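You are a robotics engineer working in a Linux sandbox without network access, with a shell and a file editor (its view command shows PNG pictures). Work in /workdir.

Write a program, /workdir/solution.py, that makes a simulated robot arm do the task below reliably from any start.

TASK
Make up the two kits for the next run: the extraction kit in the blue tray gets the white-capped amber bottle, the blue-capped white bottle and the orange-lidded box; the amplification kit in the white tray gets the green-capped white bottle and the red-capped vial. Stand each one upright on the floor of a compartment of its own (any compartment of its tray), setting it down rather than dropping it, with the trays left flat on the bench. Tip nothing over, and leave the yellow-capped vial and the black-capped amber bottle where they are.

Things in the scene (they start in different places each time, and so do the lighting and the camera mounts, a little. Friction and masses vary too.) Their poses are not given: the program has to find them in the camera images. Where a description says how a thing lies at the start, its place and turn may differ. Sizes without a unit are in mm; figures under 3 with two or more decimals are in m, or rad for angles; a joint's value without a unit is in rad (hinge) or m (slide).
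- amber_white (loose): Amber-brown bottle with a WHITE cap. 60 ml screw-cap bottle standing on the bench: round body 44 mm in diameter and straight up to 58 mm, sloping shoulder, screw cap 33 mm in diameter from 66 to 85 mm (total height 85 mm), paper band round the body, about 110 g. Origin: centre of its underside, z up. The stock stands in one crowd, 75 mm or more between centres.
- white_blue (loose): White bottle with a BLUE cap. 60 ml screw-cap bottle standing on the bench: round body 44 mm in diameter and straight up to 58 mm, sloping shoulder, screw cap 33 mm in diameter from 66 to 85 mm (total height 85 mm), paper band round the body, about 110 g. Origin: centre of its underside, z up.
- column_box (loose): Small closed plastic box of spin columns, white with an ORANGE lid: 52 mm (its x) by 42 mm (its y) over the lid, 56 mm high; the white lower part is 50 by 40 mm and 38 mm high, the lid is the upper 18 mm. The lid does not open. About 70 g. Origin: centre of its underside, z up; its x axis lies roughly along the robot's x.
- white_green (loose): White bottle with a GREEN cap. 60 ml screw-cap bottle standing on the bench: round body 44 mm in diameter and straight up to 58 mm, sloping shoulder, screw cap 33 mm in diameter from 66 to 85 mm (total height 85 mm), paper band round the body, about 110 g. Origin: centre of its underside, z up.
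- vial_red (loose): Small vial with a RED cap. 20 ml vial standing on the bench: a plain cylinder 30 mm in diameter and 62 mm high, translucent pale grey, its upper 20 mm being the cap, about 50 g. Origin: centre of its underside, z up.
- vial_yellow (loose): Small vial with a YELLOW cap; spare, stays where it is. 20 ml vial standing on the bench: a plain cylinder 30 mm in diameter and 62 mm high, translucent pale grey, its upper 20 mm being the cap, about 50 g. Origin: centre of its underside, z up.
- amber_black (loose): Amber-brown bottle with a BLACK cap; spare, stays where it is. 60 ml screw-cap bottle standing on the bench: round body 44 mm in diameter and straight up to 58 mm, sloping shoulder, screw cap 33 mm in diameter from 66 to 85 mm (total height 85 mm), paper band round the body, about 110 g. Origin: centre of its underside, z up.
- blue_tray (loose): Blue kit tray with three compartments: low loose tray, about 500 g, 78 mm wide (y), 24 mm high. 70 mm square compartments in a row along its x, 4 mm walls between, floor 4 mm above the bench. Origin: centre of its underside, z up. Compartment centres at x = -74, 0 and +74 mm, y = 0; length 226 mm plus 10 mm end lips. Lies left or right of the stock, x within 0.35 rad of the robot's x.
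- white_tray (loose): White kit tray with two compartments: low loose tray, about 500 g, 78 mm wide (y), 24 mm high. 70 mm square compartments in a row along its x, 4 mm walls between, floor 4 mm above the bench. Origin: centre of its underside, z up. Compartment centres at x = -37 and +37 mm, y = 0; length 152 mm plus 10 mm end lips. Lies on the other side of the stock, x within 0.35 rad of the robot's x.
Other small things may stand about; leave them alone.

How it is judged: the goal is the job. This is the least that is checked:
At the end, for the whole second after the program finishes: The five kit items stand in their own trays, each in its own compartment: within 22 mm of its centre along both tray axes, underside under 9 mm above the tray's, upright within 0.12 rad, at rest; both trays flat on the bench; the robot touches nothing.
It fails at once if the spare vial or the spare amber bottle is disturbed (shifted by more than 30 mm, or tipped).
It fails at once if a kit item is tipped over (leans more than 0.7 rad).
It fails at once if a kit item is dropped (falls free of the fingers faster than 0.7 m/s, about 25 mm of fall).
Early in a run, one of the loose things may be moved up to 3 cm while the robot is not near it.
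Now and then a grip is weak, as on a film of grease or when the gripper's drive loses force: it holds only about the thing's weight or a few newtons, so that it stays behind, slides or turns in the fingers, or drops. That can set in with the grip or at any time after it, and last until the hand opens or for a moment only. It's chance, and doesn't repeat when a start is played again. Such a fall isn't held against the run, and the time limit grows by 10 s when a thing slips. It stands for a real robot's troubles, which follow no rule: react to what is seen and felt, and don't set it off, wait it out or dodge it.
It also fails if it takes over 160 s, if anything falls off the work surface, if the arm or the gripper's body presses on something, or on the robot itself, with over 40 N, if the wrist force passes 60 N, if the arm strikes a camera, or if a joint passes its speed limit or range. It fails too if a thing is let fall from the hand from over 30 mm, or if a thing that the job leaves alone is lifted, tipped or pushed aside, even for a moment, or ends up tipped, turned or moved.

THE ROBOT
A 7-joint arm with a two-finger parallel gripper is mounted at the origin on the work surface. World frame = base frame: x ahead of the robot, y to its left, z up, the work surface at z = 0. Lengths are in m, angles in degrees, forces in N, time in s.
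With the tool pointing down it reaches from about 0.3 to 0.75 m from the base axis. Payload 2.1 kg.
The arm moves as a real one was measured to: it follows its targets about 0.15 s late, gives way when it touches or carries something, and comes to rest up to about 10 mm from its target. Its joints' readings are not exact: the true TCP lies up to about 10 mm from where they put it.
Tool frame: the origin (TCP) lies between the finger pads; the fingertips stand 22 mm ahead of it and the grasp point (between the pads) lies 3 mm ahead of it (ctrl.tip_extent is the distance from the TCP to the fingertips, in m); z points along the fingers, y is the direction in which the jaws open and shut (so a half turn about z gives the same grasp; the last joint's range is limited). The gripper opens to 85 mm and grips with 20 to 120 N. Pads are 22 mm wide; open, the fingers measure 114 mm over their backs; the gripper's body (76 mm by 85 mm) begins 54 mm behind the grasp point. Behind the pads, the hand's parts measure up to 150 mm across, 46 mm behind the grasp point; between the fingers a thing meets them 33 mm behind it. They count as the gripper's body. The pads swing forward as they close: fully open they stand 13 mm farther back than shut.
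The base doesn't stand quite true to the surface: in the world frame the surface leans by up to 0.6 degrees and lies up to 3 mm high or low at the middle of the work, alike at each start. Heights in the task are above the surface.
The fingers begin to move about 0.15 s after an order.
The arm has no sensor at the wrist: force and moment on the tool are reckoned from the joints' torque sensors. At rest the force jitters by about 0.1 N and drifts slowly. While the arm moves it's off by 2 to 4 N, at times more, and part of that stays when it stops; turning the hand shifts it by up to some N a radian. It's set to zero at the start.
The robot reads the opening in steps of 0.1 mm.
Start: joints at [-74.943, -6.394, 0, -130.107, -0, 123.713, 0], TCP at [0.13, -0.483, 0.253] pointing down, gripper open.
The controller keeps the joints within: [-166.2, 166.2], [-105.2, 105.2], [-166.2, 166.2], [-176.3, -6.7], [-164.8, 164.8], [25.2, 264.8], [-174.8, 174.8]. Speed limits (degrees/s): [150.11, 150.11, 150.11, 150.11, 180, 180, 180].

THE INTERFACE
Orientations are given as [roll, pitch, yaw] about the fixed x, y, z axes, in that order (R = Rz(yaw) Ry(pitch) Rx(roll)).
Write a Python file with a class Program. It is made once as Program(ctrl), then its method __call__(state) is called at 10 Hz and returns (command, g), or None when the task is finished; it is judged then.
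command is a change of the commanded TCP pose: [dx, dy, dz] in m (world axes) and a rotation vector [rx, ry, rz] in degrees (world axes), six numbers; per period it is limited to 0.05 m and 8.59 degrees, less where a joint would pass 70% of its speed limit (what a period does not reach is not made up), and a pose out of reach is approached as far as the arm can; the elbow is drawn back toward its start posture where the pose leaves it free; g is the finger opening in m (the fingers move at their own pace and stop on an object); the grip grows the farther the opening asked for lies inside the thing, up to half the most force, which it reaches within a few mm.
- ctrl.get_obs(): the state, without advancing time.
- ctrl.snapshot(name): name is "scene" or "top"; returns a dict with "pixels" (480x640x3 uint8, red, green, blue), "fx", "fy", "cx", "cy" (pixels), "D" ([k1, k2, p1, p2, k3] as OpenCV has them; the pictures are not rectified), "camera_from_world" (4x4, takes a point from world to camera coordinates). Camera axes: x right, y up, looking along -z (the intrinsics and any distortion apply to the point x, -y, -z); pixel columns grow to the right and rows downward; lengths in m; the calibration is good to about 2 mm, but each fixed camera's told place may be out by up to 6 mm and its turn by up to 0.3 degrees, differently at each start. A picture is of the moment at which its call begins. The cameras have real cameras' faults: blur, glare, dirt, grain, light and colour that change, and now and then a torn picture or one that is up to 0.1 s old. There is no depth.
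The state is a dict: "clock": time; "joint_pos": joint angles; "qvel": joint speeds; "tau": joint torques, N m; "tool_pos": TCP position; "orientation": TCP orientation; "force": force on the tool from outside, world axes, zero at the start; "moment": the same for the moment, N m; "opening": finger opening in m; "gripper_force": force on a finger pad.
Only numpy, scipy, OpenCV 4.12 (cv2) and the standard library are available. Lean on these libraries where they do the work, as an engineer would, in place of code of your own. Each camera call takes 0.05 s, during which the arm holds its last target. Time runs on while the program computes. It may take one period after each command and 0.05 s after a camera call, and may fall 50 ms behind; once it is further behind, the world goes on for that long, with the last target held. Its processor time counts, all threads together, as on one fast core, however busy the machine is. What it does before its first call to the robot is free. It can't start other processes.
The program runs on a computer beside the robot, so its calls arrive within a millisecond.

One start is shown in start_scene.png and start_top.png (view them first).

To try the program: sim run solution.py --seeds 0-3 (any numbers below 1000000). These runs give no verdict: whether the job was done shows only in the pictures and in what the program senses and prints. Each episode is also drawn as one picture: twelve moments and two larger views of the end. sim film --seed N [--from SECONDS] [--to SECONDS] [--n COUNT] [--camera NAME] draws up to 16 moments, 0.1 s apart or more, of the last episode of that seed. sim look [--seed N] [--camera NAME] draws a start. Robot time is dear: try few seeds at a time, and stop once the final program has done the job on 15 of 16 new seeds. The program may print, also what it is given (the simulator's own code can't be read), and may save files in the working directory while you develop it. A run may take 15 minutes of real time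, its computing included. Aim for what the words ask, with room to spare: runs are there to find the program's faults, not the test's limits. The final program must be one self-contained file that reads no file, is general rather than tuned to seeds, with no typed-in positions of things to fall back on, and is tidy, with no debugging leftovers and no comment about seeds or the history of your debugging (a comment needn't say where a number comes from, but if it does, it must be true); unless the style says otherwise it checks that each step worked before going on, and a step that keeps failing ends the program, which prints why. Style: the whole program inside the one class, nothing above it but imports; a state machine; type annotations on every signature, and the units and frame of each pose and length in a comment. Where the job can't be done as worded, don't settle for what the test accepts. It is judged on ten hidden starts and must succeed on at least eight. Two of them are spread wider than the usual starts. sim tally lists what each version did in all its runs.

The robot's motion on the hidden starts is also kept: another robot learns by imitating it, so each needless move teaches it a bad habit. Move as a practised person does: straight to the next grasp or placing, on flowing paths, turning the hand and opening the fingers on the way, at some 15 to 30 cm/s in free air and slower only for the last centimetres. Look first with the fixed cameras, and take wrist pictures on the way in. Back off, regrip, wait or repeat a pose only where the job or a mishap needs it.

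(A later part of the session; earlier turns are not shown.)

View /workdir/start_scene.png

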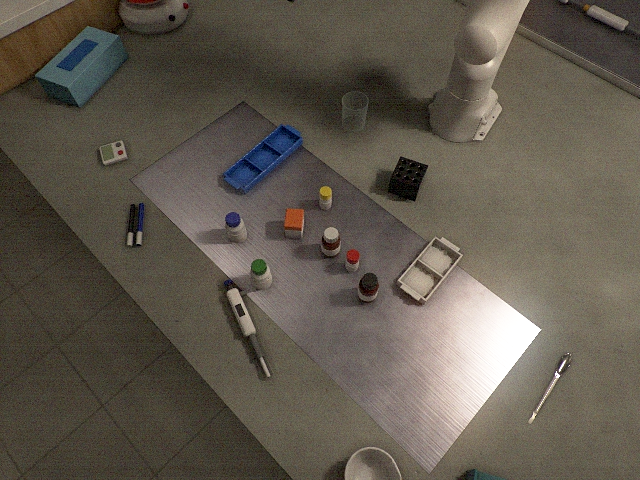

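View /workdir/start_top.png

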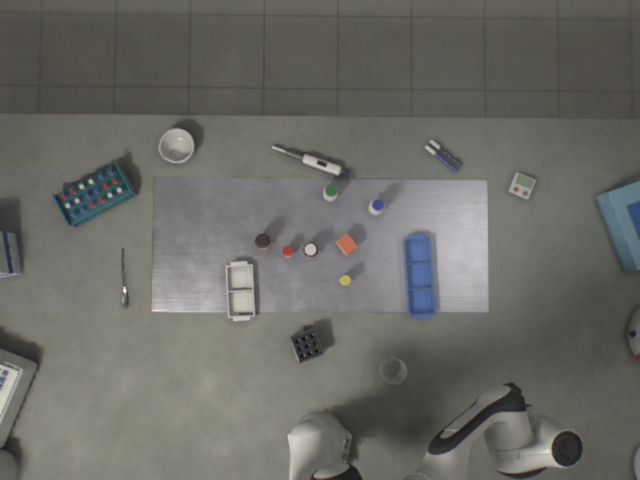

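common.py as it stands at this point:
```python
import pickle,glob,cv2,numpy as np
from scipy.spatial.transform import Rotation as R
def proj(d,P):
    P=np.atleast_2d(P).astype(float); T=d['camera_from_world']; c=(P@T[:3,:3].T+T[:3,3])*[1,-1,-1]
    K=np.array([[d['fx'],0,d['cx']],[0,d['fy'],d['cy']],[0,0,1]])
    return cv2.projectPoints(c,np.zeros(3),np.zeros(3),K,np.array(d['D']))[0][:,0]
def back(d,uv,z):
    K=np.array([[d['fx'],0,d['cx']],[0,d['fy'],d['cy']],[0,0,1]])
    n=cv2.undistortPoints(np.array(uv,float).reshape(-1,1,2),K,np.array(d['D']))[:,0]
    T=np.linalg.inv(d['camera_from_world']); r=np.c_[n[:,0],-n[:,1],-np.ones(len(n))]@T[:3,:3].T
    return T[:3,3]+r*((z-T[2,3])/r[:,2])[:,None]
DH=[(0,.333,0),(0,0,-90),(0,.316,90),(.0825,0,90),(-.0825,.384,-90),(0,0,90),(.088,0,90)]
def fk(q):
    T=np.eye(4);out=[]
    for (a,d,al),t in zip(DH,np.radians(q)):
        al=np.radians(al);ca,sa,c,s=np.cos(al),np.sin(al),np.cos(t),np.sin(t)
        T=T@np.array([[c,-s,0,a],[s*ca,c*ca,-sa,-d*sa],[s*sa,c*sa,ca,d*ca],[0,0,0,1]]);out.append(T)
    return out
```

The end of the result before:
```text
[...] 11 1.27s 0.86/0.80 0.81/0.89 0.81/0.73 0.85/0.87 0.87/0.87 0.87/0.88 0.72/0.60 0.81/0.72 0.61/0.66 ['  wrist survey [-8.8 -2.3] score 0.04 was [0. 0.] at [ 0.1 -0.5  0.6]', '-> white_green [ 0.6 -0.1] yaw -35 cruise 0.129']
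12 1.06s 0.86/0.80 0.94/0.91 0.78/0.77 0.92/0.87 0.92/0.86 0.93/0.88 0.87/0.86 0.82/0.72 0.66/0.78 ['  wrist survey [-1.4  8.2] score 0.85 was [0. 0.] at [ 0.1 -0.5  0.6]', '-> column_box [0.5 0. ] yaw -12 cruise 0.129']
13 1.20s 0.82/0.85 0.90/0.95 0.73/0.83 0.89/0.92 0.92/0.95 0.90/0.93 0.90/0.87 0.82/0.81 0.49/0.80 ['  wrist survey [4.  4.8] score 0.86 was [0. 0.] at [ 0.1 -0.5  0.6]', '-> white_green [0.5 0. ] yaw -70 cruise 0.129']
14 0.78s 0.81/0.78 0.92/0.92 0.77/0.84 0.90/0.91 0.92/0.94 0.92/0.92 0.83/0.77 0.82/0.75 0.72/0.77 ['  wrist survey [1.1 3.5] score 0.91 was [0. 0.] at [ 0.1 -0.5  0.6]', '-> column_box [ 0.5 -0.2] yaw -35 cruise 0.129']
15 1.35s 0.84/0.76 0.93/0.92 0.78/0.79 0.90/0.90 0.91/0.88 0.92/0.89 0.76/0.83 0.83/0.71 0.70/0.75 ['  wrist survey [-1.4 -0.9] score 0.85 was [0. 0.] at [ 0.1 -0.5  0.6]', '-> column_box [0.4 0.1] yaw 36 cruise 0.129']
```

```bash
cd /workdir; time sim run dev.py --seeds 0-1
```

```text
seed 0: ran (14.97 s, 0.92 s of it while the program computed)
  peaks (forces smoothed over 0.04 s; joint_speed as a share of its limit): {'wrist_N': 8.59, 'joint_speed': 0.44}
  printed:
    [  0.0 s] tag 5990
    [  0.0 s]   wrist survey [-2.2 -0.8] score 0.86 was [0. 0.] at [ 0.13 -0.49  0.58]
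    [  0.0 s] -> amber_white [0.543 0.058] yaw -35 cruise 0.129
    [  1.3 s]   wrist reach [-2.2 -0.8] score 0.86 was [-2.  -0.7] at [ 0.13 -0.49  0.58]
    [  1.8 s]   wrist reach [-1. -0.] score 0.85 was [-2.  -0.7] at [ 0.15 -0.47  0.57]
    [  2.2 s]   wrist reach [-0.2  0.6] score 0.86 was [-2.  -0.7] at [ 0.21 -0.4   0.56]
    [  2.7 s]   wrist reach [ -8.3 -11.2] score 0.90 was [-1.9 -0.7] at [ 0.28 -0.3   0.54]
    [  3.1 s]   wrist reach [0.6 0.2] score 0.90 was [-1.9 -0.7] at [ 0.35 -0.18  0.52]
    [  3.6 s]   wrist reach [ 1.2 -0.2] score 0.91 was [-1.8 -0.6] at [ 0.42 -0.08  0.5 ]
    [  4.7 s]   wrist reach [ 1.6 -0.7] score 0.77 was [-1.8 -0.6] at [0.55 0.06 0.44]
    [  5.1 s]   close err [-0.2 -2.3 -1.2 -0.2  1.4  0.1] late 0.17
    [  5.3 s]   wrist close [ 1.6 -0.7] score 0.78 was [ 1.1 -0.7] at [0.55 0.06 0.39]
    [  5.3 s] white_blue is 16 mm from where it was
    [  5.3 s]   top 0.85 dyaw 0.0 hand dist 0.12
    [  5.6 s]   grip 0.0420 force 60.8 ticks 5 err [ 7.  -1.2 -3.3 -0.8  0.4  0.4]
    [  5.6 s]   slot 2 yaw -35 cruise 0.169
    [  8.3 s]   touch 5 dz 0.8 push 1.6 err [ 3.8  0.2 -2.2  0.6  0.8 -0.5]
    [  8.3 s]   wrist release [-0.  -1.5] score 0.93 was [ 0.5 -0.7] at [ 0.57 -0.31  0.4 ]
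    [  8.6 s] -> white_blue [ 0.621 -0.03 ] yaw -80 cruise 0.133
    [ 10.6 s]   wrist reach [ 1. -0.] score 0.88 was [ 1.2 -1. ] at [ 0.61 -0.03  0.46]
    [ 11.2 s]   close err [-1.3 -1.9 -4.2  0.2  0.3  0.2] late 0.24
    [ 11.4 s]   wrist close [ 1.1 -0.4] score 0.90 was [ 1.1 -0.8] at [ 0.62 -0.03  0.39]
    [ 11.4 s]   unseen blue_tray top 0.56/0.85
    [ 11.4 s]   check amber_white top 0.65 off [3.  3.7] hand-frame [-2.7  2.4] yaw -36 at [ 0.56 -0.31]
    [ 11.4 s]   unseen amber_white top 0.65/0.87
    [ 11.7 s]   grip 0.0411 force 60.6 ticks 6 err [ 5.2 -0.5  0.3  0.1 -0.4  0.2]
    [ 11.7 s]   slot 1 yaw -35 cruise 0.169
    [ 12.1 s]   unseen blue_tray top 0.56/0.85
    [ 12.1 s]   check amber_white top 0.65 off [2.8 3.8] hand-frame [-2.9  2.4] yaw -36 at [ 0.56 -0.31]
    [ 12.1 s]   unseen amber_white top 0.65/0.87
    [ 12.3 s] SLIP 0.0316 9.6
    [ 13.7 s] stopped: slip
seed 1: ran (34.36 s, 0.81 s of it while the program computed)
  peaks (forces smoothed over 0.04 s; joint_speed as a share of its limit): {'wrist_N': 20.35, 'joint_speed': 0.46}
  printed:
    [  0.0 s] tag 5194
    [  0.0 s]   wrist survey [-0.1  7.4] score 0.87 was [0. 0.] at [ 0.13 -0.49  0.58]
    [  0.0 s] -> vial_red [ 0.487 -0.202] yaw 30 cruise 0.129
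    [  1.2 s]   wrist reach [-0.1  7.4] score 0.87 was [-0.1  6.5] at [ 0.13 -0.49  0.58]
    [  1.7 s]   wrist reach [1.2 8. ] score 0.88 was [-0.1  6.5] at [ 0.17 -0.47  0.57]
    [  2.1 s]   wrist reach [0.7 9.1] score 0.90 was [-0.1  6.5] at [ 0.26 -0.4   0.54]
    [  2.6 s]   wrist reach [-0.8  8.4] score 0.89 was [-0.1  6.4] at [ 0.35 -0.31  0.51]
    [  3.5 s]   wrist reach [-2.   7.1] score 0.92 was [-0.1  6.2] at [ 0.49 -0.21  0.45]
    [  4.0 s]   close err [-1.4 -0.8 -3.8  0.3  0.4 -0.7] late 0.19
    [  4.2 s]   wrist close [-2.4  7. ] score 0.94 was [-1.6  6.9] at [ 0.49 -0.21  0.38]
    [  4.6 s]   grip 0.0284 force 59.2 ticks 6 err [ 4.1 -3.2 -3.1 -0.5  0.1 -0.3]
    [  4.6 s]   slot 0 yaw 20 cruise 0.129
    [  6.8 s]   touch 7 dz -3.7 push 6.4 err [ 3.  -1.8 -6.7  0.1  0.8  0.7]
    [  6.8 s]   wrist release [-2.   7.4] score 0.93 was [-2.2  6.9] at [ 0.6  -0.26  0.39]
    [  7.1 s] -> white_blue [ 0.585 -0.078] yaw 20 cruise 0.129
    [  8.8 s]   wrist reach [-1.7  6.8] score 0.93 was [-2.2  7.1] at [ 0.59 -0.09  0.46]
    [  9.5 s]   close err [-0.2  0.5 -2.6  0.5 -0.4  0.1] late 0.36
    [  9.7 s]   wrist close [-2.1  6.9] score 0.89 was [-2.1  7. ] at [ 0.59 -0.09  0.39]
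    [  9.7 s]   check vial_red top 0.93 off [-1.   1.7] hand-frame [-2.5  4.6] yaw 20 at [ 0.59 -0.25]
    [ 10.1 s]   grip 0.0410 force 60.7 ticks 6 err [ 4.4 -0.8  1.   0.  -0.8  0.2]
    [ 10.1 s]   slot 0 yaw 20 cruise 0.146
    [ 11.2 s] amber_white is 20 mm from where it was
    [ 11.2 s]   top 0.83 dyaw 0.0 hand dist 0.20
    [ 13.1 s]   touch 3 dz 2.1 push 8.7 err [ 3.3 -0.9 -0.9 -0.6 -0.1  0.2]
    [ 13.1 s]   wrist release [-1.3  7. ] score 0.91 was [-1.6  6.4] at [0.41 0.33 0.4 ]
    [ 13.4 s] -> white_green [0.598 0.06 ] yaw 20 cruise 0.133
    [ 15.6 s]   wrist reach [-2.3  6.8] score 0.90 was [-1.8  6.9] at [0.6  0.06 0.45]
    [ 16.3 s]   close err [-0.5  0.7 -4.2 -0.3  1.5 -0.6] late 0.30
    [ 16.5 s]   wrist close [-2.3  7.1] score 0.90 was [-2.   6.9] at [0.61 0.05 0.39]
    [ 16.5 s]   check white_blue top 0.79 off [-5.   6.3] hand-frame [-6.   9.4] yaw 20 at [0.41 0.34]
    [ 16.5 s] white_blue is 10 mm from where it was
    [ 16.5 s]   top 0.79 dyaw 0.0 hand dist 0.34
    [ 16.8 s]   grip 0.0411 force 60.7 ticks 5 err [ 4.6  0.8 -0.5  0.   0.7 -0.7]
    [ 16.8 s]   slot 1 yaw 20 cruise 0.108
    [ 19.4 s]   touch 6 dz -0.2 push 5.3 err [ 0.3  1.6 -3.2  1.1  1.3 -0.8]
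    [ 19.4 s]   wrist release [-2.7  8.2] score 0.89 was [-2.1  7.1] at [ 0.68 -0.26  0.4 ]
    [ 19.7 s] -> amber_white [ 0.517 -0.167] yaw 20 cruise 0.133
    [ 20.6 s]   unseen blue_tray scene 0.56/0.74
    [ 21.4 s]   wrist reach [-2.6  7. ] score 0.90 was [-2.1  7.2] at [ 0.51 -0.18  0.46]
    [ 22.1 s]   close err [ 1.3 -0.8 -1.9 -0.4 -0.9  0. ] late 0.41
    [ 22.3 s]   wrist close [-3.1  7. ] score 0.92 was [-2.2  7.1] at [ 0.52 -0.17  0.39]
    [ 22.3 s]   check white_green top 0.69 off [-2.9  4.5] hand-frame [-1.9  3.8] yaw 19 at [ 0.67 -0.25]
    [ 22.3 s] white_green is 7 mm from where it was
    [ 22.3 s]   top 0.69 dyaw 0.0 hand dist 0.17
    [ 22.6 s]   grip 0.0417 force 61.1 ticks 5 err [ 4.4 -1.2  0.6 -0.5 -1.2  0.1]
    [ 22.6 s]   slot 2 yaw 20 cruise 0.146
    [ 26.0 s]   touch 4 dz 0.3 push 3.7 err [ 3.6 -0.6 -2.7 -1.4  0.9  0.5]
    [ 26.0 s]   wrist release [-1.6  6.7] score 0.90 was [-1.5  7. ] at [0.56 0.35 0.4 ]
    [ 26.3 s] -> column_box [0.616 0.204] yaw 25 cruise 0.133
    [ 27.9 s]   wrist reach [-1.8  6.4] score 0.92 was [-1.9  6.9] at [0.61 0.2  0.46]
    [ 28.6 s]   close err [-1.4  2.1 -2.5  0.2  0.3 -0.6] late 0.30
    [ 28.8 s]   wrist close [-1.8  6.8] score 0.91 was [-1.9  6.8] at [0.62 0.2  0.39]
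    [ 29.2 s]   grip 0.0408 force 63.1 ticks 6 err [ 3.6  1.4  1.5  0.3 -0.2 -0.6]
    [ 29.2 s]   slot 1 yaw 4 cruise 0.165
    [ 29.4 s]   unseen blue_tray scene 0.38/0.74
    [ 29.4 s]   check amber_white scene 0.78 off [-4.9  4.2] hand-frame [-6.8  7.2] yaw 20 at [0.56 0.35]
    [ 29.4 s] amber_white is 14 mm from where it was
    [ 29.4 s]   scene 0.83 dyaw 0.0 hand dist 0.16
    [ 29.4 s]   unseen white_tray scene 0.57/0.77
    [ 29.9 s]   unseen blue_tray scene 0.38/0.74
    [ 31.5 s]   touch 3 dz 16.2 push 6.6 err [-0.1 -1.6 13.2  0.3  0.3  0.2]
    [ 31.5 s]   wrist release [-1.6  6.7] score 0.91 was [-1.5  6.8] at [0.48 0.33 0.41]
    [ 33.0 s]   unseen blue_tray scene 0.25/0.74
    [ 33.0 s]   check column_box scene 0.94 off [-10.2   7.6] hand-frame [-9.9  9.2] yaw 5 at [0.48 0.34]
    [ 33.0 s] column_box is 12 mm from where it was
    [ 33.0 s]   scene 0.94 dyaw -0.6 hand dist 0.05
    [ 33.0 s] both kits are made up
seed 0 drawn, picture: /workdir/pics/film_26_0.png
seed 1 drawn, picture: /workdir/pics/film_26_1.png
2 run

real	1m22.853s
user	0m0.046s
sys	0m0.000s
```

```bash
cd /workdir; cat > lg.py <<'E'
from common import *
import sys
np.set_printoptions(precision=1,suppress=True,linewidth=200,floatmode='fixed')
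log=pickle.load(open(f'data/r_{sys.argv[1]}.pkl','rb'))[0]
k=np.array([1e3,1e3,1e3,1,1,1])
for st,ph,it,h,t,d,o in log:
    if float(sys.argv[2])<=st['clock']<=float(sys.argv[3]): print('%.2f'%st['clock'],ph,'tgt',t*k,'h-t',(h-t)*k,'drift',(d*k)[:5],'F',st['force'],'op %.1f gf %.1f'%(st['opening']*1e3,st['gripper_force']))
E
python3 lg.py 5990 3.5 13.2
```

```bash
cd /workdir; sim film --seed 0 --from 11.4 --to 13.6 --n 12
```

```text
3.58 reach tgt [473.7 -31.5 149.0   0.3  -0.0 -41.9] h-t [-51.8 -56.1  17.9  -1.3  -0.8  -4.2] drift [-15.3   3.4  -0.2   1.5   1.7] F [-4.0  1.0 -1.4] op 74.0 gf 0.0
3.73 reach tgt [487.2 -13.9 145.1   0.2  -0.0 -40.6] h-t [-40.3 -44.5  12.8  -0.9  -0.5  -3.5] drift [-16.6   3.4   0.4   1.4   1.6] F [-3.6  0.3 -2.1] op 74.0 gf 0.0
3.83 reach tgt [499.6   2.1 141.5   0.2  -0.0 -39.4] h-t [-38.5 -47.0  11.3  -0.8  -0.4  -3.3] drift [-17.9   1.9   0.7   1.3   1.6] F [-4.1 -1.3 -1.1] op 74.0 gf 0.0
3.92 reach tgt [510.8  16.5 138.3   0.1  -0.0 -38.4] h-t [-32.7 -42.0  10.0  -0.8  -0.3  -2.9] drift [-18.2   1.3   1.0   1.2   1.5] F [-5.6  0.6 -0.6] op 74.0 gf 0.0
4.03 reach tgt [524.7  34.5 134.3   0.1  -0.0 -37.0] h-t [-30.9 -39.9   9.5  -0.6  -0.4  -2.9] drift [-18.0   1.6   1.0   1.1   1.5] F [-3.1  1.6 -0.9] op 74.0 gf 0.0
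4.17 reach tgt [532.0  44.0 132.2   0.0  -0.0 -36.3] h-t [-19.8 -25.5   4.6  -0.2  -0.4  -2.0] drift [-17.8   1.9   0.6   1.0   1.4] F [-4.0  1.1 -1.4] op 74.0 gf 0.0
4.28 reach tgt [537.5  51.2 128.3   0.0  -0.0 -35.8] h-t [-15.6 -23.1   5.0  -0.0  -0.6  -1.7] drift [-17.4   1.5   0.1   1.0   1.4] F [-4.4 -0.4 -1.6] op 74.0 gf 0.0
4.38 reach tgt [541.2  55.9 119.8   0.0  -0.0 -35.4] h-t [ -8.9 -16.7  11.1   0.1  -0.8  -1.2] drift [-16.5   1.4  -0.4   1.0   1.3] F [-4.5 -0.2 -0.6] op 74.0 gf 0.0
4.47 reach tgt [542.9  58.1 108.2   0.0  -0.0 -35.2] h-t [-2.9 -9.0 19.3  0.3 -0.9 -0.7] drift [-15.3   1.8  -0.9   1.1   1.1] F [-3.4 -0.2  0.7] op 74.0 gf 0.0
4.58 reach tgt [543.0  58.2  95.4   0.0   0.0 -35.2] h-t [ 0.7 -3.2 26.4  0.2 -0.7 -0.2] drift [-14.6   2.1  -1.2   1.1   1.1] F [-3.9  0.2 -0.4] op 74.0 gf 0.0
4.67 reach tgt [543.0  58.2  76.8   0.0   0.0 -35.2] h-t [ 0.2 -1.2 35.7  0.0  0.1  0.1] drift [-14.7   1.9  -1.3   1.1   1.1] F [-4.3  1.6  0.3] op 74.0 gf 0.0
4.83 reach tgt [543.0  58.2  67.4   0.0   0.0 -35.2] h-t [-0.2 -2.9 27.8 -0.3  1.4  0.2] drift [-14.7   1.1  -1.2   1.1   1.3] F [-3.8  0.0 -0.6] op 74.0 gf 0.0
4.92 reach tgt [543.0  58.2  62.4   0.0   0.0 -35.2] h-t [-0.4 -3.9 21.7 -0.4  1.5  0.1] drift [-14.8   0.2  -0.7   1.0   1.5] F [-3.6  1.3 -0.6] op 74.0 gf 0.0
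5.03 reach tgt [543.0  58.2  62.0   0.0   0.0 -35.2] h-t [-0.4 -3.7  9.3 -0.4  1.5  0.1] drift [-14.9  -0.5  -1.0   1.0   1.7] F [-4.6 -0.5  0.3] op 74.0 gf 0.0
5.12 close tgt [543.0  58.2  62.0   0.0   0.0 -35.2] h-t [-0.2 -2.3 -1.2 -0.2  1.4  0.1] drift [-14.9  -0.9  -2.1   1.0   1.9] F [-4.4 -0.7 -1.3] op 74.0 gf 0.0
5.22 close tgt [543.0  58.2  62.0   0.0   0.0 -35.2] h-t [ 0.9 -1.1 -5.9 -0.2  1.2  0.2] drift [-14.6  -1.0  -3.5   0.9   2.0] F [-5.0 -1.0  0.6] op 74.0 gf 0.0
5.33 close tgt [543.0  58.2  62.0   0.0   0.0 -35.2] h-t [ 3.0 -0.7 -5.6 -0.4  0.9  0.3] drift [-13.8  -1.1  -4.6   0.9   2.1] F [-4.8  0.2 -2.1] op 68.3 gf 0.0
5.53 close tgt [543.0  58.2  62.0   0.0   0.0 -35.2] h-t [ 6.7 -1.0 -3.8 -0.7  0.4  0.4] drift [-13.8  -1.1  -4.6   0.9   2.1] F [-3.5 -1.1 -0.7] op 42.0 gf 60.8
5.62 carry tgt [543.0  58.2  66.1   0.0   0.0 -35.2] h-t [ 7.0 -1.2 -7.5 -0.8  0.4  0.4] drift [-13.8  -1.1  -4.6   0.9   2.1] F [-4.6 -0.1 -3.3] op 42.0 gf 60.8
5.72 carry tgt [543.0  56.9  77.2   0.0   0.0 -35.2] h-t [  6.6  -0.6 -19.1  -1.0   0.4   0.4] drift [-13.8  -1.1  -4.6   0.9   2.1] F [-3.3 -1.1 -2.4] op 42.0 gf 60.8
5.83 carry tgt [543.6  44.2 101.9   0.0   0.0 -35.2] h-t [  6.1  12.0 -43.7  -1.1   0.4   0.3] drift [-13.8  -1.1  -4.6   0.9   2.1] F [-4.3  0.1 -3.4] op 42.0 gf 60.9
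5.97 carry tgt [544.3  29.4 120.8   0.0   0.0 -35.2] h-t [  9.1  27.0 -54.9  -0.9  -0.3  -0.3] drift [-13.8  -1.1  -4.6   0.9   2.1] F [-4.8  0.6 -3.1] op 42.0 gf 60.8
6.08 carry tgt [545.1  10.2 139.0   0.0   0.0 -35.2] h-t [ 13.2  41.4 -60.3  -0.8  -1.2  -0.6] drift [-9.3 -0.1 -9.4  0.8  1.9] F [-4.2  3.1 -5.9] op 42.0 gf 60.8
6.17 carry tgt [546.1 -12.6 154.6   0.0   0.0 -35.2] h-t [ 15.9  50.3 -54.8  -1.0  -1.6  -0.8] drift [ -5.3   0.1 -11.7   0.6   1.7] F [-3.2  1.7 -2.9] op 42.0 gf 60.8
6.28 carry tgt [547.9 -51.9 168.1   0.0   0.0 -35.2] h-t [ 14.3  69.1 -43.4  -1.2  -1.7  -1.0] drift [ -1.8  -0.6 -12.2   0.5   1.5] F [-2.9  2.6 -2.8] op 42.0 gf 60.8
6.42 carry tgt [549.1 -80.5 169.0   0.0   0.0 -35.2] h-t [  7.7  63.3 -11.2  -1.3  -1.4  -1.2] drift [  0.4  -1.3 -11.2   0.3   1.3] F [-5.0  0.7 -0.1] op 42.0 gf 60.8
6.53 carry tgt [ 550.5 -110.1  169.0    0.0    0.0  -35.2] h-t [ 2.0 71.0  0.3 -1.3 -1.1 -1.1] drift [ 1.0 -0.7 -9.9  0.1  1.2] F [-3.2  1.5 -2.4] op 42.0 gf 60.8
6.62 carry tgt [ 551.8 -140.1  169.0    0.0    0.0  -35.2] h-t [-3.9 70.0  4.5 -1.2 -0.9 -1.2] drift [ 0.3 -1.5 -9.0 -0.0  1.1] F [-4.6  1.1 -0.9] op 42.0 gf 60.8
6.72 carry tgt [ 553.8 -184.0  169.0    0.0    0.0  -35.2] h-t [-10.4  81.2   4.2  -1.1  -0.8  -1.3] drift [-1.5 -3.2 -8.2 -0.2  1.0] F [-3.8  0.4 -3.1] op 42.0 gf 60.8
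6.88 carry tgt [ 555.0 -211.5  165.9    0.0    0.0  -35.2] h-t [-13.8  68.2   6.6  -0.9  -0.8  -1.3] drift [-4.2 -3.2 -7.3 -0.3  0.9] F [-5.0  1.2 -2.1] op 42.0 gf 60.8
6.97 carry tgt [ 556.1 -236.8  157.4    0.0    0.0  -35.2] h-t [-12.5  71.9  15.0  -0.8  -0.9  -1.1] drift [-6.1 -1.3 -6.6 -0.4  0.8] F [-4.8  3.8 -1.7] op 42.0 gf 60.8
7.08 carry tgt [ 557.1 -259.2  144.9    0.0    0.0  -35.2] h-t [-10.6  64.2  26.8  -0.8  -0.9  -1.1] drift [-7.5 -0.6 -5.6 -0.5  0.7] F [-3.5  1.5 -0.4] op 42.0 gf 60.8
7.17 carry tgt [ 557.9 -277.9  130.1    0.0    0.0  -35.2] h-t [-9.5 52.3 36.1 -0.7 -0.8 -1.2] drift [-9.0 -1.1 -4.5 -0.6  0.6] F [-3.7  0.5 -1.3] op 42.0 gf 60.8
7.28 carry tgt [ 558.6 -292.1  114.2    0.0    0.0  -35.2] h-t [-8.9 41.5 39.9 -0.5 -0.4 -1.1] drift [-10.5  -1.5  -3.9  -0.6   0.5] F [-3.0 -1.0 -1.2] op 42.0 gf 60.8
7.38 carry tgt [ 559.0 -301.3   98.7    0.0    0.0  -35.2] h-t [-8.5 32.6 38.7  0.0  0.3 -1.0] drift [-11.9  -1.1  -4.1  -0.6   0.6] F [-4.0 -0.4 -0.9] op 42.0 gf 60.8
7.47 carry tgt [ 559.1 -304.5   85.2    0.0    0.0  -35.2] h-t [-7.5 23.2 34.3  0.5  1.1 -0.9] drift [-13.3   0.1  -4.6  -0.5   0.7] F [-2.6 -0.2 -1.8] op 42.0 gf 60.8
7.58 carry tgt [ 559.1 -304.5   75.0    0.0    0.0  -35.2] h-t [-5.4 13.6 27.8  0.9  1.6 -0.8] drift [-14.2   1.6  -5.3  -0.4   1.0] F [-3.7  0.2 -2.7] op 42.0 gf 60.8
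7.67 carry tgt [ 559.1 -304.5   69.5    0.0    0.0  -35.2] h-t [-2.8  7.3 18.4  1.0  1.7 -0.7] drift [-14.6   2.7  -6.1  -0.3   1.2] F [-4.5  0.5 -2.1] op 42.0 gf 60.8
7.78 set_down tgt [ 559.1 -304.5   69.0    0.0    0.0  -35.2] h-t [-0.4  4.5  7.0  1.0  1.6 -0.6] drift [-14.5   3.5  -6.8  -0.1   1.4] F [-3.3  1.4 -2.4] op 42.0 gf 60.8
7.88 set_down tgt [ 559.1 -304.5   67.0    0.0    0.0  -35.2] h-t [ 1.4  3.6  1.5  0.9  1.4 -0.6] drift [-14.0   4.2  -7.5  -0.0   1.5] F [-3.3 -0.1 -1.3] op 42.0 gf 60.8
7.97 set_down tgt [ 559.1 -304.5   65.0    0.0    0.0  -35.2] h-t [ 2.7  2.8  1.5  0.8  1.2 -0.5] drift [-13.4   4.7  -7.5   0.1   1.7] F [-4.0 -0.4 -2.2] op 42.0 gf 60.8
8.07 set_down tgt [ 559.1 -304.5   63.0    0.0    0.0  -35.2] h-t [ 3.8  1.9  4.2  0.7  1.0 -0.5] drift [-12.5   5.1  -7.5   0.2   1.8] F [-3.0  1.0 -1.7] op 42.0 gf 60.8
8.18 set_down tgt [ 559.1 -304.5   61.0    0.0    0.0  -35.2] h-t [ 4.1  1.0  6.4  0.6  0.9 -0.5] drift [-11.6   5.2  -7.5   0.2   1.9] F [-3.7  1.0 -1.9] op 42.0 gf 60.8
8.28 release tgt [ 559.1 -304.5   66.3    0.0    0.0  -35.2] h-t [ 3.8  0.2  0.5  0.6  0.8 -0.5] drift [-10.8   5.2  -7.5   0.3   2.0] F [-4.3  0.4 -0.7] op 42.0 gf 60.8
8.43 release tgt [ 559.1 -304.5   66.3    0.0    0.0  -35.2] h-t [ 2.2 -0.9 -2.5  0.5  0.7 -0.6] drift [-10.8   5.2  -7.5   0.3   2.0] F [-4.8 -0.1 -1.2] op 42.0 gf 60.8
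8.53 release tgt [ 559.1 -304.5   66.3    0.0    0.0  -35.2] h-t [ 2.5 -1.2 -2.8  0.5  0.6 -0.6] drift [-10.8   5.2  -7.5   0.3   2.0] F [-4.2 -0.2  0.2] op 47.8 gf 0.0
8.62 reach tgt [ 559.1 -304.5   70.4    0.0    0.0  -35.2] h-t [ 3.5 -1.7 -6.3  0.4  0.4 -0.6] drift [-10.8   5.2  -7.5   0.3   2.0] F [-4.6 -0.2 -0.8] op 62.4 gf 0.0
8.78 reach tgt [ 559.1 -304.5   80.7    0.0    0.0  -35.2] h-t [  3.7  -1.8 -16.6   0.4   0.3  -0.6] drift [-9.7  4.6 -8.2  0.4  2.0] F [-4.6  0.1 -0.8] op 66.0 gf 0.0
8.88 reach tgt [ 559.1 -304.5   94.7    0.0    0.0  -35.2] h-t [  4.3  -2.2 -29.3   0.3   0.2  -0.6] drift [-8.8  4.1 -9.1  0.4  2.1] F [-4.8  0.8 -1.8] op 66.0 gf 0.0
8.97 reach tgt [ 559.1 -304.5  109.5    0.0    0.0  -35.2] h-t [  6.4  -3.4 -38.4   0.0  -0.2  -0.6] drift [ -7.3   3.3 -10.3   0.4   2.0] F [-4.1 -1.6 -2.0] op 66.0 gf 0.0
9.07 reach tgt [ 560.1 -300.4  127.6    0.0    0.0  -35.9] h-t [  9.5  -9.6 -44.0  -0.4  -1.1   0.1] drift [ -4.7   2.0 -11.2   0.3   1.9] F [-4.4 -1.2 -2.3] op 66.0 gf 0.0
9.22 reach tgt [ 562.6 -289.2  132.9    0.0    0.0  -37.8] h-t [  8.3 -21.6 -24.5  -0.7  -1.6   2.0] drift [ -2.0   0.5 -11.5   0.2   1.7] F [-5.2 -0.5  0.1] op 66.0 gf 0.0
9.32 reach tgt [ 566.5 -272.0  133.0    0.0    0.0  -40.6] h-t [  2.5 -37.5 -10.5  -0.6  -1.4   4.8] drift [ -0.2  -1.3 -11.2   0.2   1.5] F [-3.5 -0.1 -1.3] op 66.0 gf 0.0
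9.43 reach tgt [ 571.5 -250.1  133.0    0.0    0.0  -44.2] h-t [ -4.0 -52.6   0.7  -0.3  -1.3   7.9] drift [  0.7  -3.1 -10.3   0.1   1.3] F [-6.2 -3.2 -0.8] op 66.0 gf 0.0
9.53 reach tgt [ 580.4 -211.0  133.0    0.0    0.0  -50.6] h-t [-12.2 -74.8   4.8   0.0  -1.0  12.8] drift [ 1.2 -4.1 -9.2  0.1  1.2] F [-4.1 -2.4  0.4] op 71.8 gf 0.0
9.68 reach tgt [ 586.9 -182.4  133.0    0.0    0.0  -55.3] h-t [-14.2 -65.6   0.9   0.6  -0.1  14.0] drift [ 1.3 -3.6 -9.2  0.2  1.2] F [-3.7 -1.8 -0.2] op 74.0 gf 0.0
9.78 reach tgt [ 593.5 -153.2  133.0    0.0    0.0  -60.1] h-t [-16.7 -69.4  -1.7   0.8   0.4  15.0] drift [ 1.0 -3.6 -9.8  0.3  1.3] F [-3.7 -3.3 -1.3] op 74.0 gf 0.0
9.88 reach tgt [ 600.0 -124.5  133.0    0.0    0.0  -64.8] h-t [-16.4 -65.0  -2.4   1.0   0.7  15.1] drift [  0.9  -2.0 -10.4   0.5   1.4] F [-3.0 -1.7 -0.3] op 74.0 gf 0.0
9.97 reach tgt [608.9 -85.3 133.0   0.0   0.0 -71.2] h-t [-18.2 -70.7  -1.3   1.0   0.8  16.9] drift [  1.0   0.7 -10.5   0.6   1.5] F [-3.1 -0.4 -0.4] op 74.0 gf 0.0
10.12 reach tgt [613.9 -63.2 133.0   0.0   0.0 -74.8] h-t [-15.7 -52.3   1.0   0.9   0.8  14.1] drift [  0.4   2.2 -10.2   0.7   1.6] F [-0.1  2.8 -0.4] op 74.0 gf 0.0
10.22 reach tgt [617.8 -45.9 131.1   0.0   0.0 -77.7] h-t [-16.2 -49.9   3.4   0.9   0.8  12.2] drift [-0.8  1.9 -9.8  0.8  1.7] F [-1.3 -2.5 -1.4] op 74.0 gf 0.0
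10.32 reach tgt [620.4 -34.5 123.9   0.0   0.0 -79.5] h-t [-15.3 -36.3  10.6   0.8   0.8   9.6] drift [-2.3  2.4 -9.5  0.9  1.8] F [-1.2  1.0  0.2] op 74.0 gf 0.0
10.43 reach tgt [621.4 -30.2 112.9   0.0   0.0 -80.2] h-t [-13.7 -17.2  21.6   0.8   0.8   6.7] drift [-4.2  4.2 -8.9  1.0  1.9] F [-0.5  1.7 -0.4] op 74.0 gf 0.0
10.53 reach tgt [621.4 -30.2 100.0   0.0   0.0 -80.2] h-t [-11.9  -1.8  33.5   0.8   0.7   3.9] drift [-6.4  5.9 -7.2  1.1  1.9] F [-2.2  0.6  0.3] op 74.0 gf 0.0
10.62 reach tgt [621.4 -30.2  80.4   0.0   0.0 -80.2] h-t [-10.6   3.2  46.1   0.6   0.6   2.0] drift [-8.5  6.7 -5.2  1.2  2.0] F [-0.3  1.2  2.1] op 74.0 gf 0.0
10.78 reach tgt [621.4 -30.2  69.9   0.0   0.0 -80.2] h-t [-9.5 -1.9 35.5  0.4  0.7  0.7] drift [-10.7   5.9  -4.0   1.2   2.1] F [-1.6  0.4  0.6] op 74.0 gf 0.0
10.88 reach tgt [621.4 -30.2  63.3   0.0   0.0 -80.2] h-t [-8.5 -4.7 26.8  0.3  0.7  0.4] drift [-12.4   4.7  -3.4   1.3   2.2] F [-1.7  0.5 -0.2] op 74.0 gf 0.0
10.97 reach tgt [621.4 -30.2  62.0   0.0   0.0 -80.2] h-t [-7.0 -4.7 12.3  0.3  0.6  0.2] drift [-13.7   3.7  -3.8   1.3   2.3] F [ 0.2  0.0 -1.3] op 74.0 gf 0.0
11.07 reach tgt [621.4 -30.2  62.0   0.0   0.0 -80.2] h-t [-4.4 -3.5  0.6  0.3  0.5  0.2] drift [-14.4   3.1  -4.8   1.3   2.3] F [-1.9  0.1 -2.2] op 74.0 gf 0.0
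11.18 close tgt [621.4 -30.2  62.0   0.0   0.0 -80.2] h-t [-1.3 -1.9 -4.2  0.2  0.3  0.2] drift [-14.4   2.9  -5.9   1.4   2.3] F [-1.6 -0.3 -1.9] op 74.0 gf 0.0
11.28 close tgt [621.4 -30.2  62.0   0.0   0.0 -80.2] h-t [ 1.8 -0.9 -3.0  0.2  0.0  0.2] drift [-13.8   2.8  -6.3   1.4   2.3] F [-3.5 -0.4 -1.8] op 74.0 gf 0.0
11.38 close tgt [621.4 -30.2  62.0   0.0   0.0 -80.2] h-t [ 4.5 -0.5 -0.9  0.2 -0.3  0.2] drift [-12.7   2.7  -6.3   1.4   2.3] F [-2.1  0.3 -1.2] op 68.3 gf 0.0
11.53 close tgt [621.4 -30.2  62.0   0.0   0.0 -80.2] h-t [ 5.0 -0.5 -0.5  0.1 -0.3  0.2] drift [-12.7   2.7  -6.3   1.4   2.3] F [-1.8  0.7 -0.7] op 46.1 gf 0.4
11.62 close tgt [621.4 -30.2  62.0   0.0   0.0 -80.2] h-t [ 5.7 -0.6  0.7  0.1 -0.4  0.2] drift [-12.7   2.7  -6.3   1.4   2.3] F [-0.8  1.0 -2.1] op 41.1 gf 60.6
11.72 carry tgt [621.4 -30.2  66.1   0.0   0.0 -80.2] h-t [ 5.2 -0.5 -3.9  0.1 -0.4  0.2] drift [-12.7   2.7  -6.3   1.4   2.3] F [-0.2  0.6 -1.7] op 41.1 gf 60.6
11.82 carry tgt [621.4 -30.2  77.2   0.0   0.0 -80.2] h-t [  5.2  -0.4 -14.9   0.1  -0.4   0.2] drift [-12.7   2.7  -6.3   1.4   2.3] F [-0.0  0.5 -1.7] op 41.1 gf 60.6
11.93 carry tgt [621.4 -30.2  92.9   0.0   0.0 -80.2] h-t [  5.3  -0.5 -30.5   0.1  -0.4   0.2] drift [-12.7   2.7  -6.3   1.4   2.3] F [ 0.1  0.7 -2.2] op 41.5 gf 49.4
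12.03 carry tgt [620.0 -33.0 111.3   0.0   0.0 -79.8] h-t [  8.9   2.3 -45.9   0.1  -0.7  -0.3] drift [-12.7   2.7  -6.3   1.4   2.3] F [-0.9 -1.3 -4.4] op 43.1 gf 10.4
12.12 carry tgt [612.3 -48.5 139.0   0.0   0.0 -77.2] h-t [ 21.4  17.7 -63.0   0.1  -1.5  -2.8] drift [-9.0  2.5 -9.3  1.4  2.1] F [-0.2  0.3 -2.8] op 42.9 gf 0.9
12.28 slipped tgt [612.3 -48.5 139.0   0.0   0.0 -77.2] h-t [ 23.7  15.7 -35.2  -0.1  -2.0  -2.9] drift [ -5.2   2.8 -10.9   1.4   1.8] F [-2.0  2.8 -1.7] op 31.6 gf 9.6
12.38 slipped tgt [612.3 -48.5 139.0   0.0   0.0 -77.2] h-t [ 20.9   8.8 -15.2  -0.4  -1.8  -2.3] drift [ -1.1   4.0 -12.2   1.4   1.6] F [-0.1  0.8  0.1] op 17.1 gf 0.0
12.47 slipped tgt [612.3 -48.5 139.0   0.0   0.0 -77.2] h-t [14.4 -0.7  2.9 -0.6 -1.5 -1.8] drift [  1.5   3.4 -10.7   1.3   1.4] F [ 1.9 -0.9  1.6] op 1.3 gf 0.0
12.62 slipped tgt [612.3 -48.5 139.0   0.0   0.0 -77.2] h-t [ 3.2 -3.8  8.2 -0.5 -0.8 -1.4] drift [ 1.7  2.4 -8.7  1.2  1.3] F [-0.5  0.9 -0.8] op 0.0 gf 0.0
12.72 slipped tgt [612.3 -48.5 139.0   0.0   0.0 -77.2] h-t [-2.1 -3.0  3.8 -0.4 -0.2 -1.3] drift [ 0.8  1.9 -8.3  1.2  1.3] F [ 0.1  0.7 -0.5] op 0.0 gf 0.0
12.82 slipped tgt [612.3 -48.5 139.0   0.0   0.0 -77.2] h-t [-5.2 -2.6  0.9 -0.4  0.2 -1.3] drift [-0.5  1.4 -8.4  1.1  1.3] F [ 1.4  0.9 -0.6] op 0.0 gf 0.0
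12.97 slipped tgt [612.3 -48.5 139.0   0.0   0.0 -77.2] h-t [-5.6 -1.7  0.4 -0.4  0.3 -1.2] drift [-1.8  1.0 -8.3  1.1  1.4] F [ 1.3 -0.6 -0.0] op 0.0 gf 0.0
13.07 slipped tgt [612.3 -48.5 139.0   0.0   0.0 -77.2] h-t [-5.6 -1.3  0.4 -0.4  0.3 -1.2] drift [-3.0  0.8 -8.2  1.0  1.4] F [ 1.5 -0.3  0.4] op 0.0 gf 0.0
13.18 slipped tgt [612.3 -48.5 139.0   0.0   0.0 -77.2] h-t [-5.5 -1.0  0.4 -0.4  0.3 -1.2] drift [-4.1  0.6 -8.1  1.0  1.4] F [ 0.9 -0.2  0.3] op 0.0 gf 0.0
```

```text
picture: /workdir/pics/part_0_0.png
```

View /workdir/pics/part_0_0.png

View /workdir/pics/film_26_1.png

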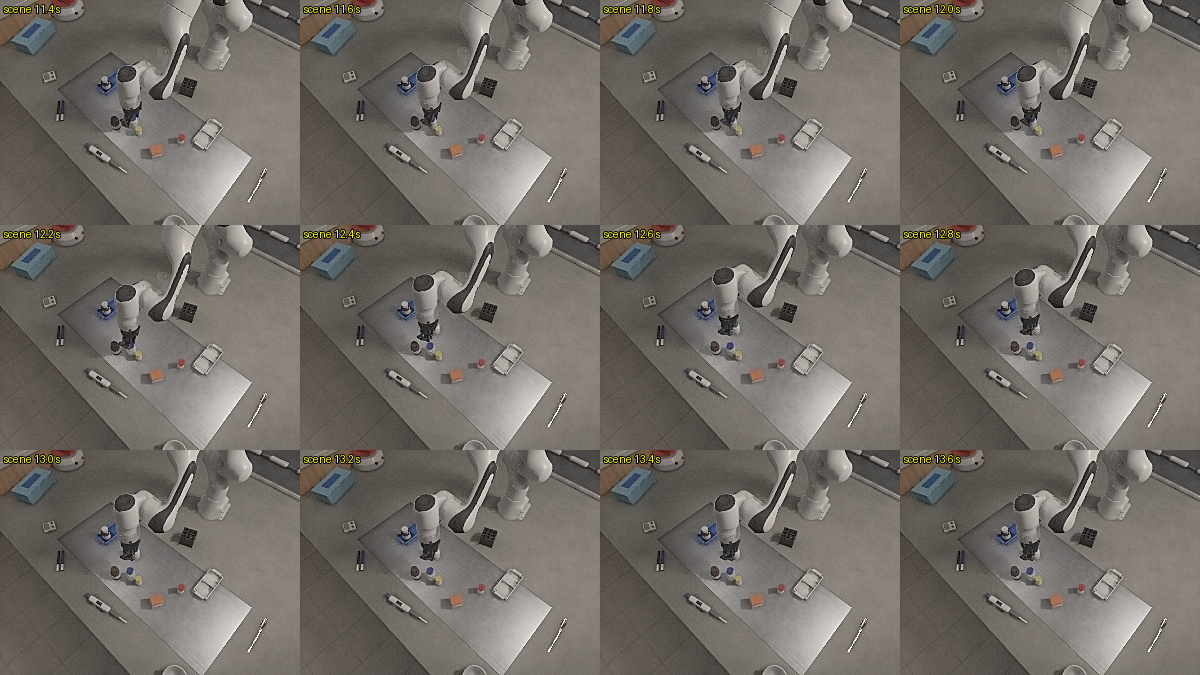

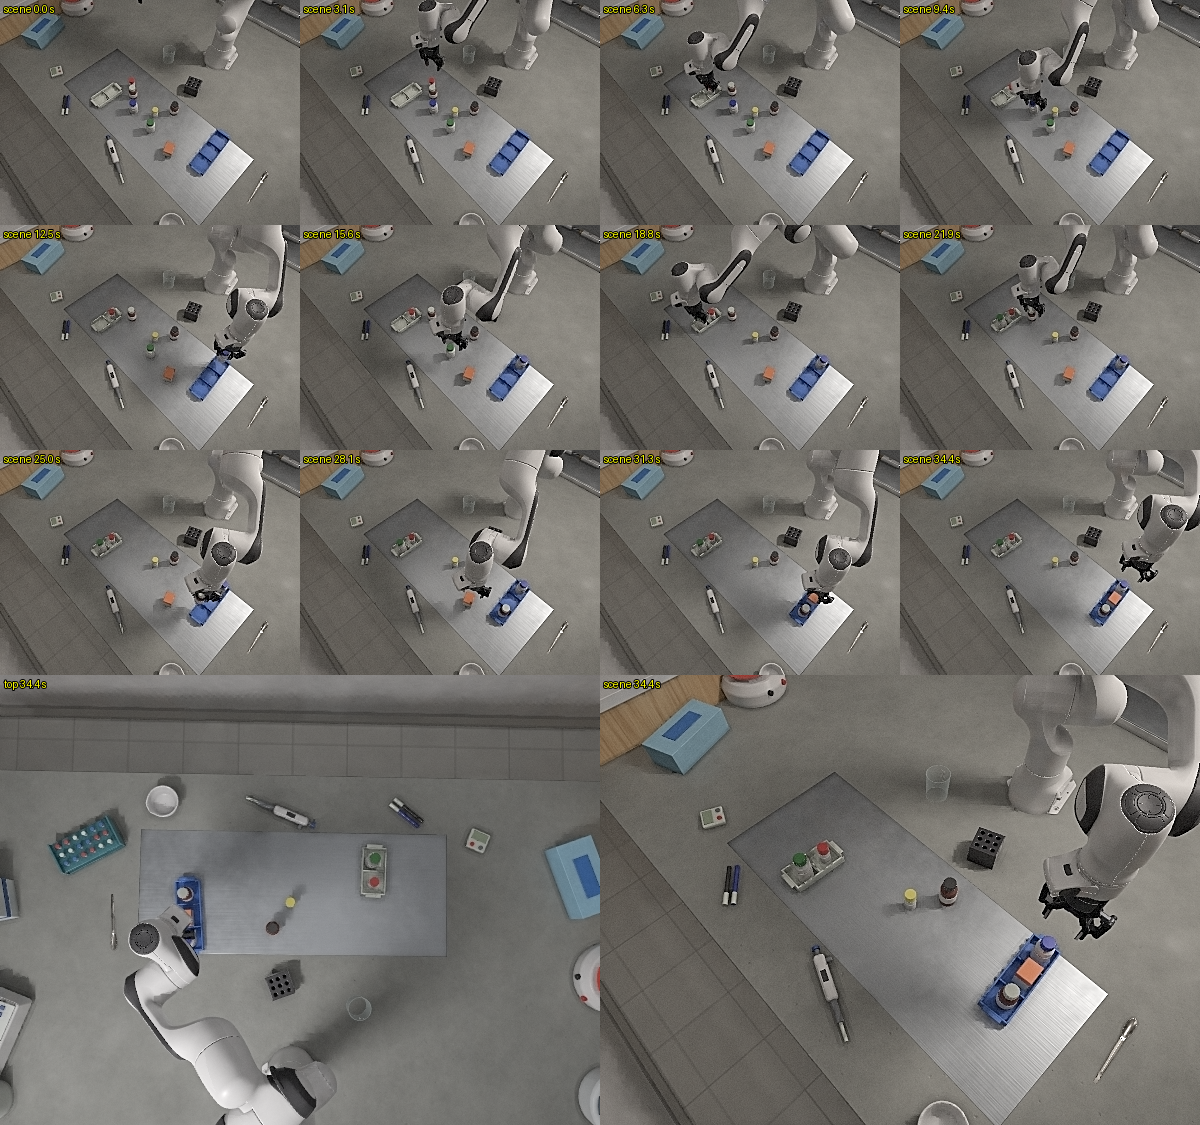

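```bash
cd /workdir; cat > fr.py <<'E'
from common import *
from scipy.optimize import least_squares
np.set_printoptions(precision=3,suppress=True,linewidth=200)
def att(p): return R.from_euler('zxy',p[...,[5,3,4]],degrees=True)*R.from_euler('x',180,degrees=True)
def jac(q):
    T=fk(q);p=(T[-1]@[0,0,.2584,1])[:3]
    return np.array([np.r_[np.cross(t[:3,2],p-t[:3,3]),t[:3,2]] for t in T]).T
runs=[]
for f in sorted(glob.glob('data/h_*'))[2:]:
    log=pickle.load(open(f,'rb'))[0];o=log[0][0]['orientation']
    runs.append(([l[0] for l in log],np.array([np.r_[l[1],0,0,l[2]] for l in log]),[l[0]['tool_pos'][2]>.031 for l in log]))
for f in sorted(glob.glob('data/r_*')):
    log=pickle.load(open(f,'rb'))[0][:-1]
    runs.append(([l[0] for l in log],np.array([l[4]-l[5] for l in log]),[l[1] in('reach','carry','withdraw','slipped') for l in log]))
D=[]
for sts,c,ok in runs:
    t=np.array([s['clock'] for s in sts]);ti=t[1:]-.1
    for k in range(8,len(sts)-1):
        if not ok[k]: continue
        s=sts[k];Rm=R.from_euler('xyz',s['orientation'],degrees=True);e=[]
        for lag in(.1,.2,.3,.4,.5):
            p=np.array([np.interp(t[k]-lag,ti,a) for a in c[:-1].T]);e.append(np.r_[p[:3]-s['tool_pos'],(att(p)*Rm.inv()).as_rotvec()])
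        D.append((jac(s['joint_pos']),np.radians(s['qvel']),np.array(e)))
J,V,E=map(np.array,zip(*D));print(J.shape)
Wt=np.array([1e3]*3+[200]*3)
def model(x):
    K=np.diag(np.exp(x[:7]))+np.einsum('nij,i,nik->njk',J,np.exp(x[[7,7,7,8,8,8]]),J)
    tau=x[9:16]*np.tanh(V/np.exp(x[16]))+x[17:24]*V
    return np.einsum('nij,nj->ni',J,np.linalg.solve(K,tau[...,None])[...,0])
def err(x): return np.einsum('l,nli->ni',np.r_[x[24:28],1-x[24:28].sum()],E)
x0=np.r_[np.log([40,30,50,25,35,25,10,750,15]),np.ones(7)*.5,np.log(.02),np.zeros(7),0,.5,.5,0]
print('raw',(err(x0)*Wt).std(0))
r=least_squares(lambda x:np.r_[((model(x)-err(x))*Wt).ravel(),(x-x0)[:9]*[5,5,5,5,5,5,5,100,5]],x0,loss='soft_l1');x=r.x
print('K',np.exp(x[:9]),'F',x[9:16],'v0',np.exp(x[16]),'B',x[17:24],'lagw',x[24:28],1-x[24:28].sum());print(((model(x)-err(x))*Wt).std(0),(err(x)*Wt).std(0))
# plain joint-space model
def m2(x): return np.einsum('nij,nj->ni',J,x[9:16]*np.tanh(V/np.exp(x[16]))*.01+x[17:24]*V)
x2=least_squares(lambda x:((m2(x)-err(x))*Wt).ravel(),x0,loss='soft_l1').x;print('plain',x2[9:16],np.exp(x2[16]),x2[17:28],((m2(x2)-err(x2))*Wt).std(0))
E
python3 fr.py
```

```text
(1226, 6, 7)
raw [5.527 4.342 3.567 2.668 3.795 4.197]
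K [132.977 175.964 318.363  38.006  75.786 127.367 176.433 747.712   2.788] F [1.546 2.91  3.224 1.213 1.211 4.102 2.828] v0 0.005300946965619459 B [16.83  22.441 35.842 10.547  8.546  8.543 18.905] lagw [-0.088  0.936  0.334  0.04 ] -0.22201932530856028
[2.084 1.964 1.944 1.529 1.605 1.797] [8.862 5.61  7.269 2.693 3.843 7.706]
plain [0.136 0.102 0.138 0.17  1.509 1.629 1.413] 0.006083160893474869 [-0.04   0.033 -0.023  0.032  0.046  0.07   0.014 -0.302  0.882  0.676 -0.485] [3.222 2.337 2.902 1.781 1.986 2.011]
```

```bash
cd /workdir; cat >> fr.py <<'E'
for Kx in (400,750):
  def full(y): return np.r_[np.log([40,30,50,25,35,25,10,Kx,15]),y[:7],y[7],y[8:15],y[15:]]
  y=least_squares(lambda y:((model(full(y))-err(full(y)))*Wt).ravel(),np.r_[np.ones(7)*.5,np.log(.01),np.zeros(7),0,.5,.5,0],loss='soft_l1').x
  print(Kx,y[:7],np.exp(y[7]),y[8:],((model(full(y))-err(full(y)))*Wt).std(0))
  def full(y): return np.r_[np.log([40,30,50,25,35,25,10,Kx,15]),y[:7],y[7],np.zeros(7),y[8:]]
  y=least_squares(lambda y:((model(full(y))-err(full(y)))*Wt).ravel(),np.r_[np.ones(7)*.5,np.log(.01),0,.5,.5,0],loss='soft_l1').x
  print(Kx,'noB',y[:7],np.exp(y[7]),y[8:],((model(full(y))-err(full(y)))*Wt).std(0))
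E
python3 fr.py | tail -4; python3 - <<'E'
import pickle,numpy as np
np.set_printoptions(precision=2,suppress=True,linewidth=200)
log=pickle.load(open('/workdir/data/r_5194.pkl','rb'))[0]
for st,ph,it,h,t,d,o in log:
    if 30.8<st['clock']<31.9 or 12.6<st['clock']<13.4: print('%.2f'%st['clock'],ph,h[:3]*1e3,st['force'],st['moment'])
E
```

```text
400 [1.081 0.715 0.675 0.539 1.021 1.024 0.343] 0.004507971164416333 [-1.15   4.58   7.526  4.111  3.329  2.062  1.31  -0.205  0.906  0.51  -0.056] [2.61  2.016 1.916 1.467 1.623 3.001]
400 noB [0.631 1.729 0.802 1.397 1.304 1.384 0.668] 0.022727940689957194 [-0.088  0.607  0.577  0.137] [3.271 2.28  2.336 1.573 1.706 3.35 ]
750 [1.34  1.069 0.529 0.368 1.072 1.076 0.35 ] 0.004019992639102705 [-4.118  5.573  7.421  4.036  3.077  2.278  1.21  -0.228  0.871  0.534 -0.048] [2.854 2.221 1.845 1.526 1.974 2.535]
750 noB [0.779 2.332 0.845 1.147 1.18  1.457 0.648] 0.01347811676647306 [-0.091  0.583  0.564  0.178] [3.369 2.491 2.079 1.573 1.892 3.058]
12.66 carry [399.37 332.68  86.89] [ 0.37  4.39 13.9 ] [-0.32 -0.52  0.57]
12.76 set_down [408.28 334.62  80.65] [-0.59  6.06  1.48] [ 0.22 -0.15  0.47]
12.86 set_down [408.89 333.63  71.25] [ 1.58  6.4  -0.86] [ 0.15 -0.07  0.55]
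12.96 set_down [408.92 334.78  68.48] [2.3  5.88 0.3 ] [ 0.09 -0.08  0.49]
13.06 release [408.31 335.43  68.12] [0.75 2.31 7.88] [-0.64  0.15  0.38]
13.21 release [408.8  336.21  68.08] [-1.59  1.14 12.67] [-0.92  0.61  0.36]
13.31 release [408.76 336.51  67.72] [1.1  5.17 1.1 ] [ 0.13 -0.02  0.44]
30.81 carry [469.46 333.35 130.92] [1.46 3.6  2.17] [ 0.07 -0.19  0.35]
30.91 carry [471.1  334.3  112.27] [ 2.6   5.21 -0.6 ] [ 0.17 -0.04  0.46]
31.01 carry [472.28 335.67  92.67] [ 1.59  5.03 -1.28] [ 0.16 -0.01  0.43]
31.11 carry [473.16 337.03  75.88] [ 3.3   0.5  35.08] [-1.67 -0.47  0.66]
31.21 set_down [477.67 339.78  75.1 ] [0.59 4.45 5.72] [-0.18  0.22  0.43]
31.31 set_down [478.46 340.31  74.58] [-0.97  1.41 12.6 ] [-0.6   0.88  0.35]
31.41 set_down [478.46 340.42  74.47] [-0.48  1.27 14.9 ] [-0.62  0.81  0.35]
31.51 release [478.62 340.49  74.17] [-1.29  0.28 19.21] [-0.8   1.21  0.34]
31.66 release [478.74 340.61  74.18] [-3.13 -0.26 19.38] [-1.11  1.6   0.4 ]
31.76 release [479.12 341.99  74.57] [0.26 4.23 0.52] [0.12 0.06 0.35]
31.86 withdraw [478.02 342.87  72.05] [-0.55  4.66  1.42] [ 0.11 -0.04  0.36]
```

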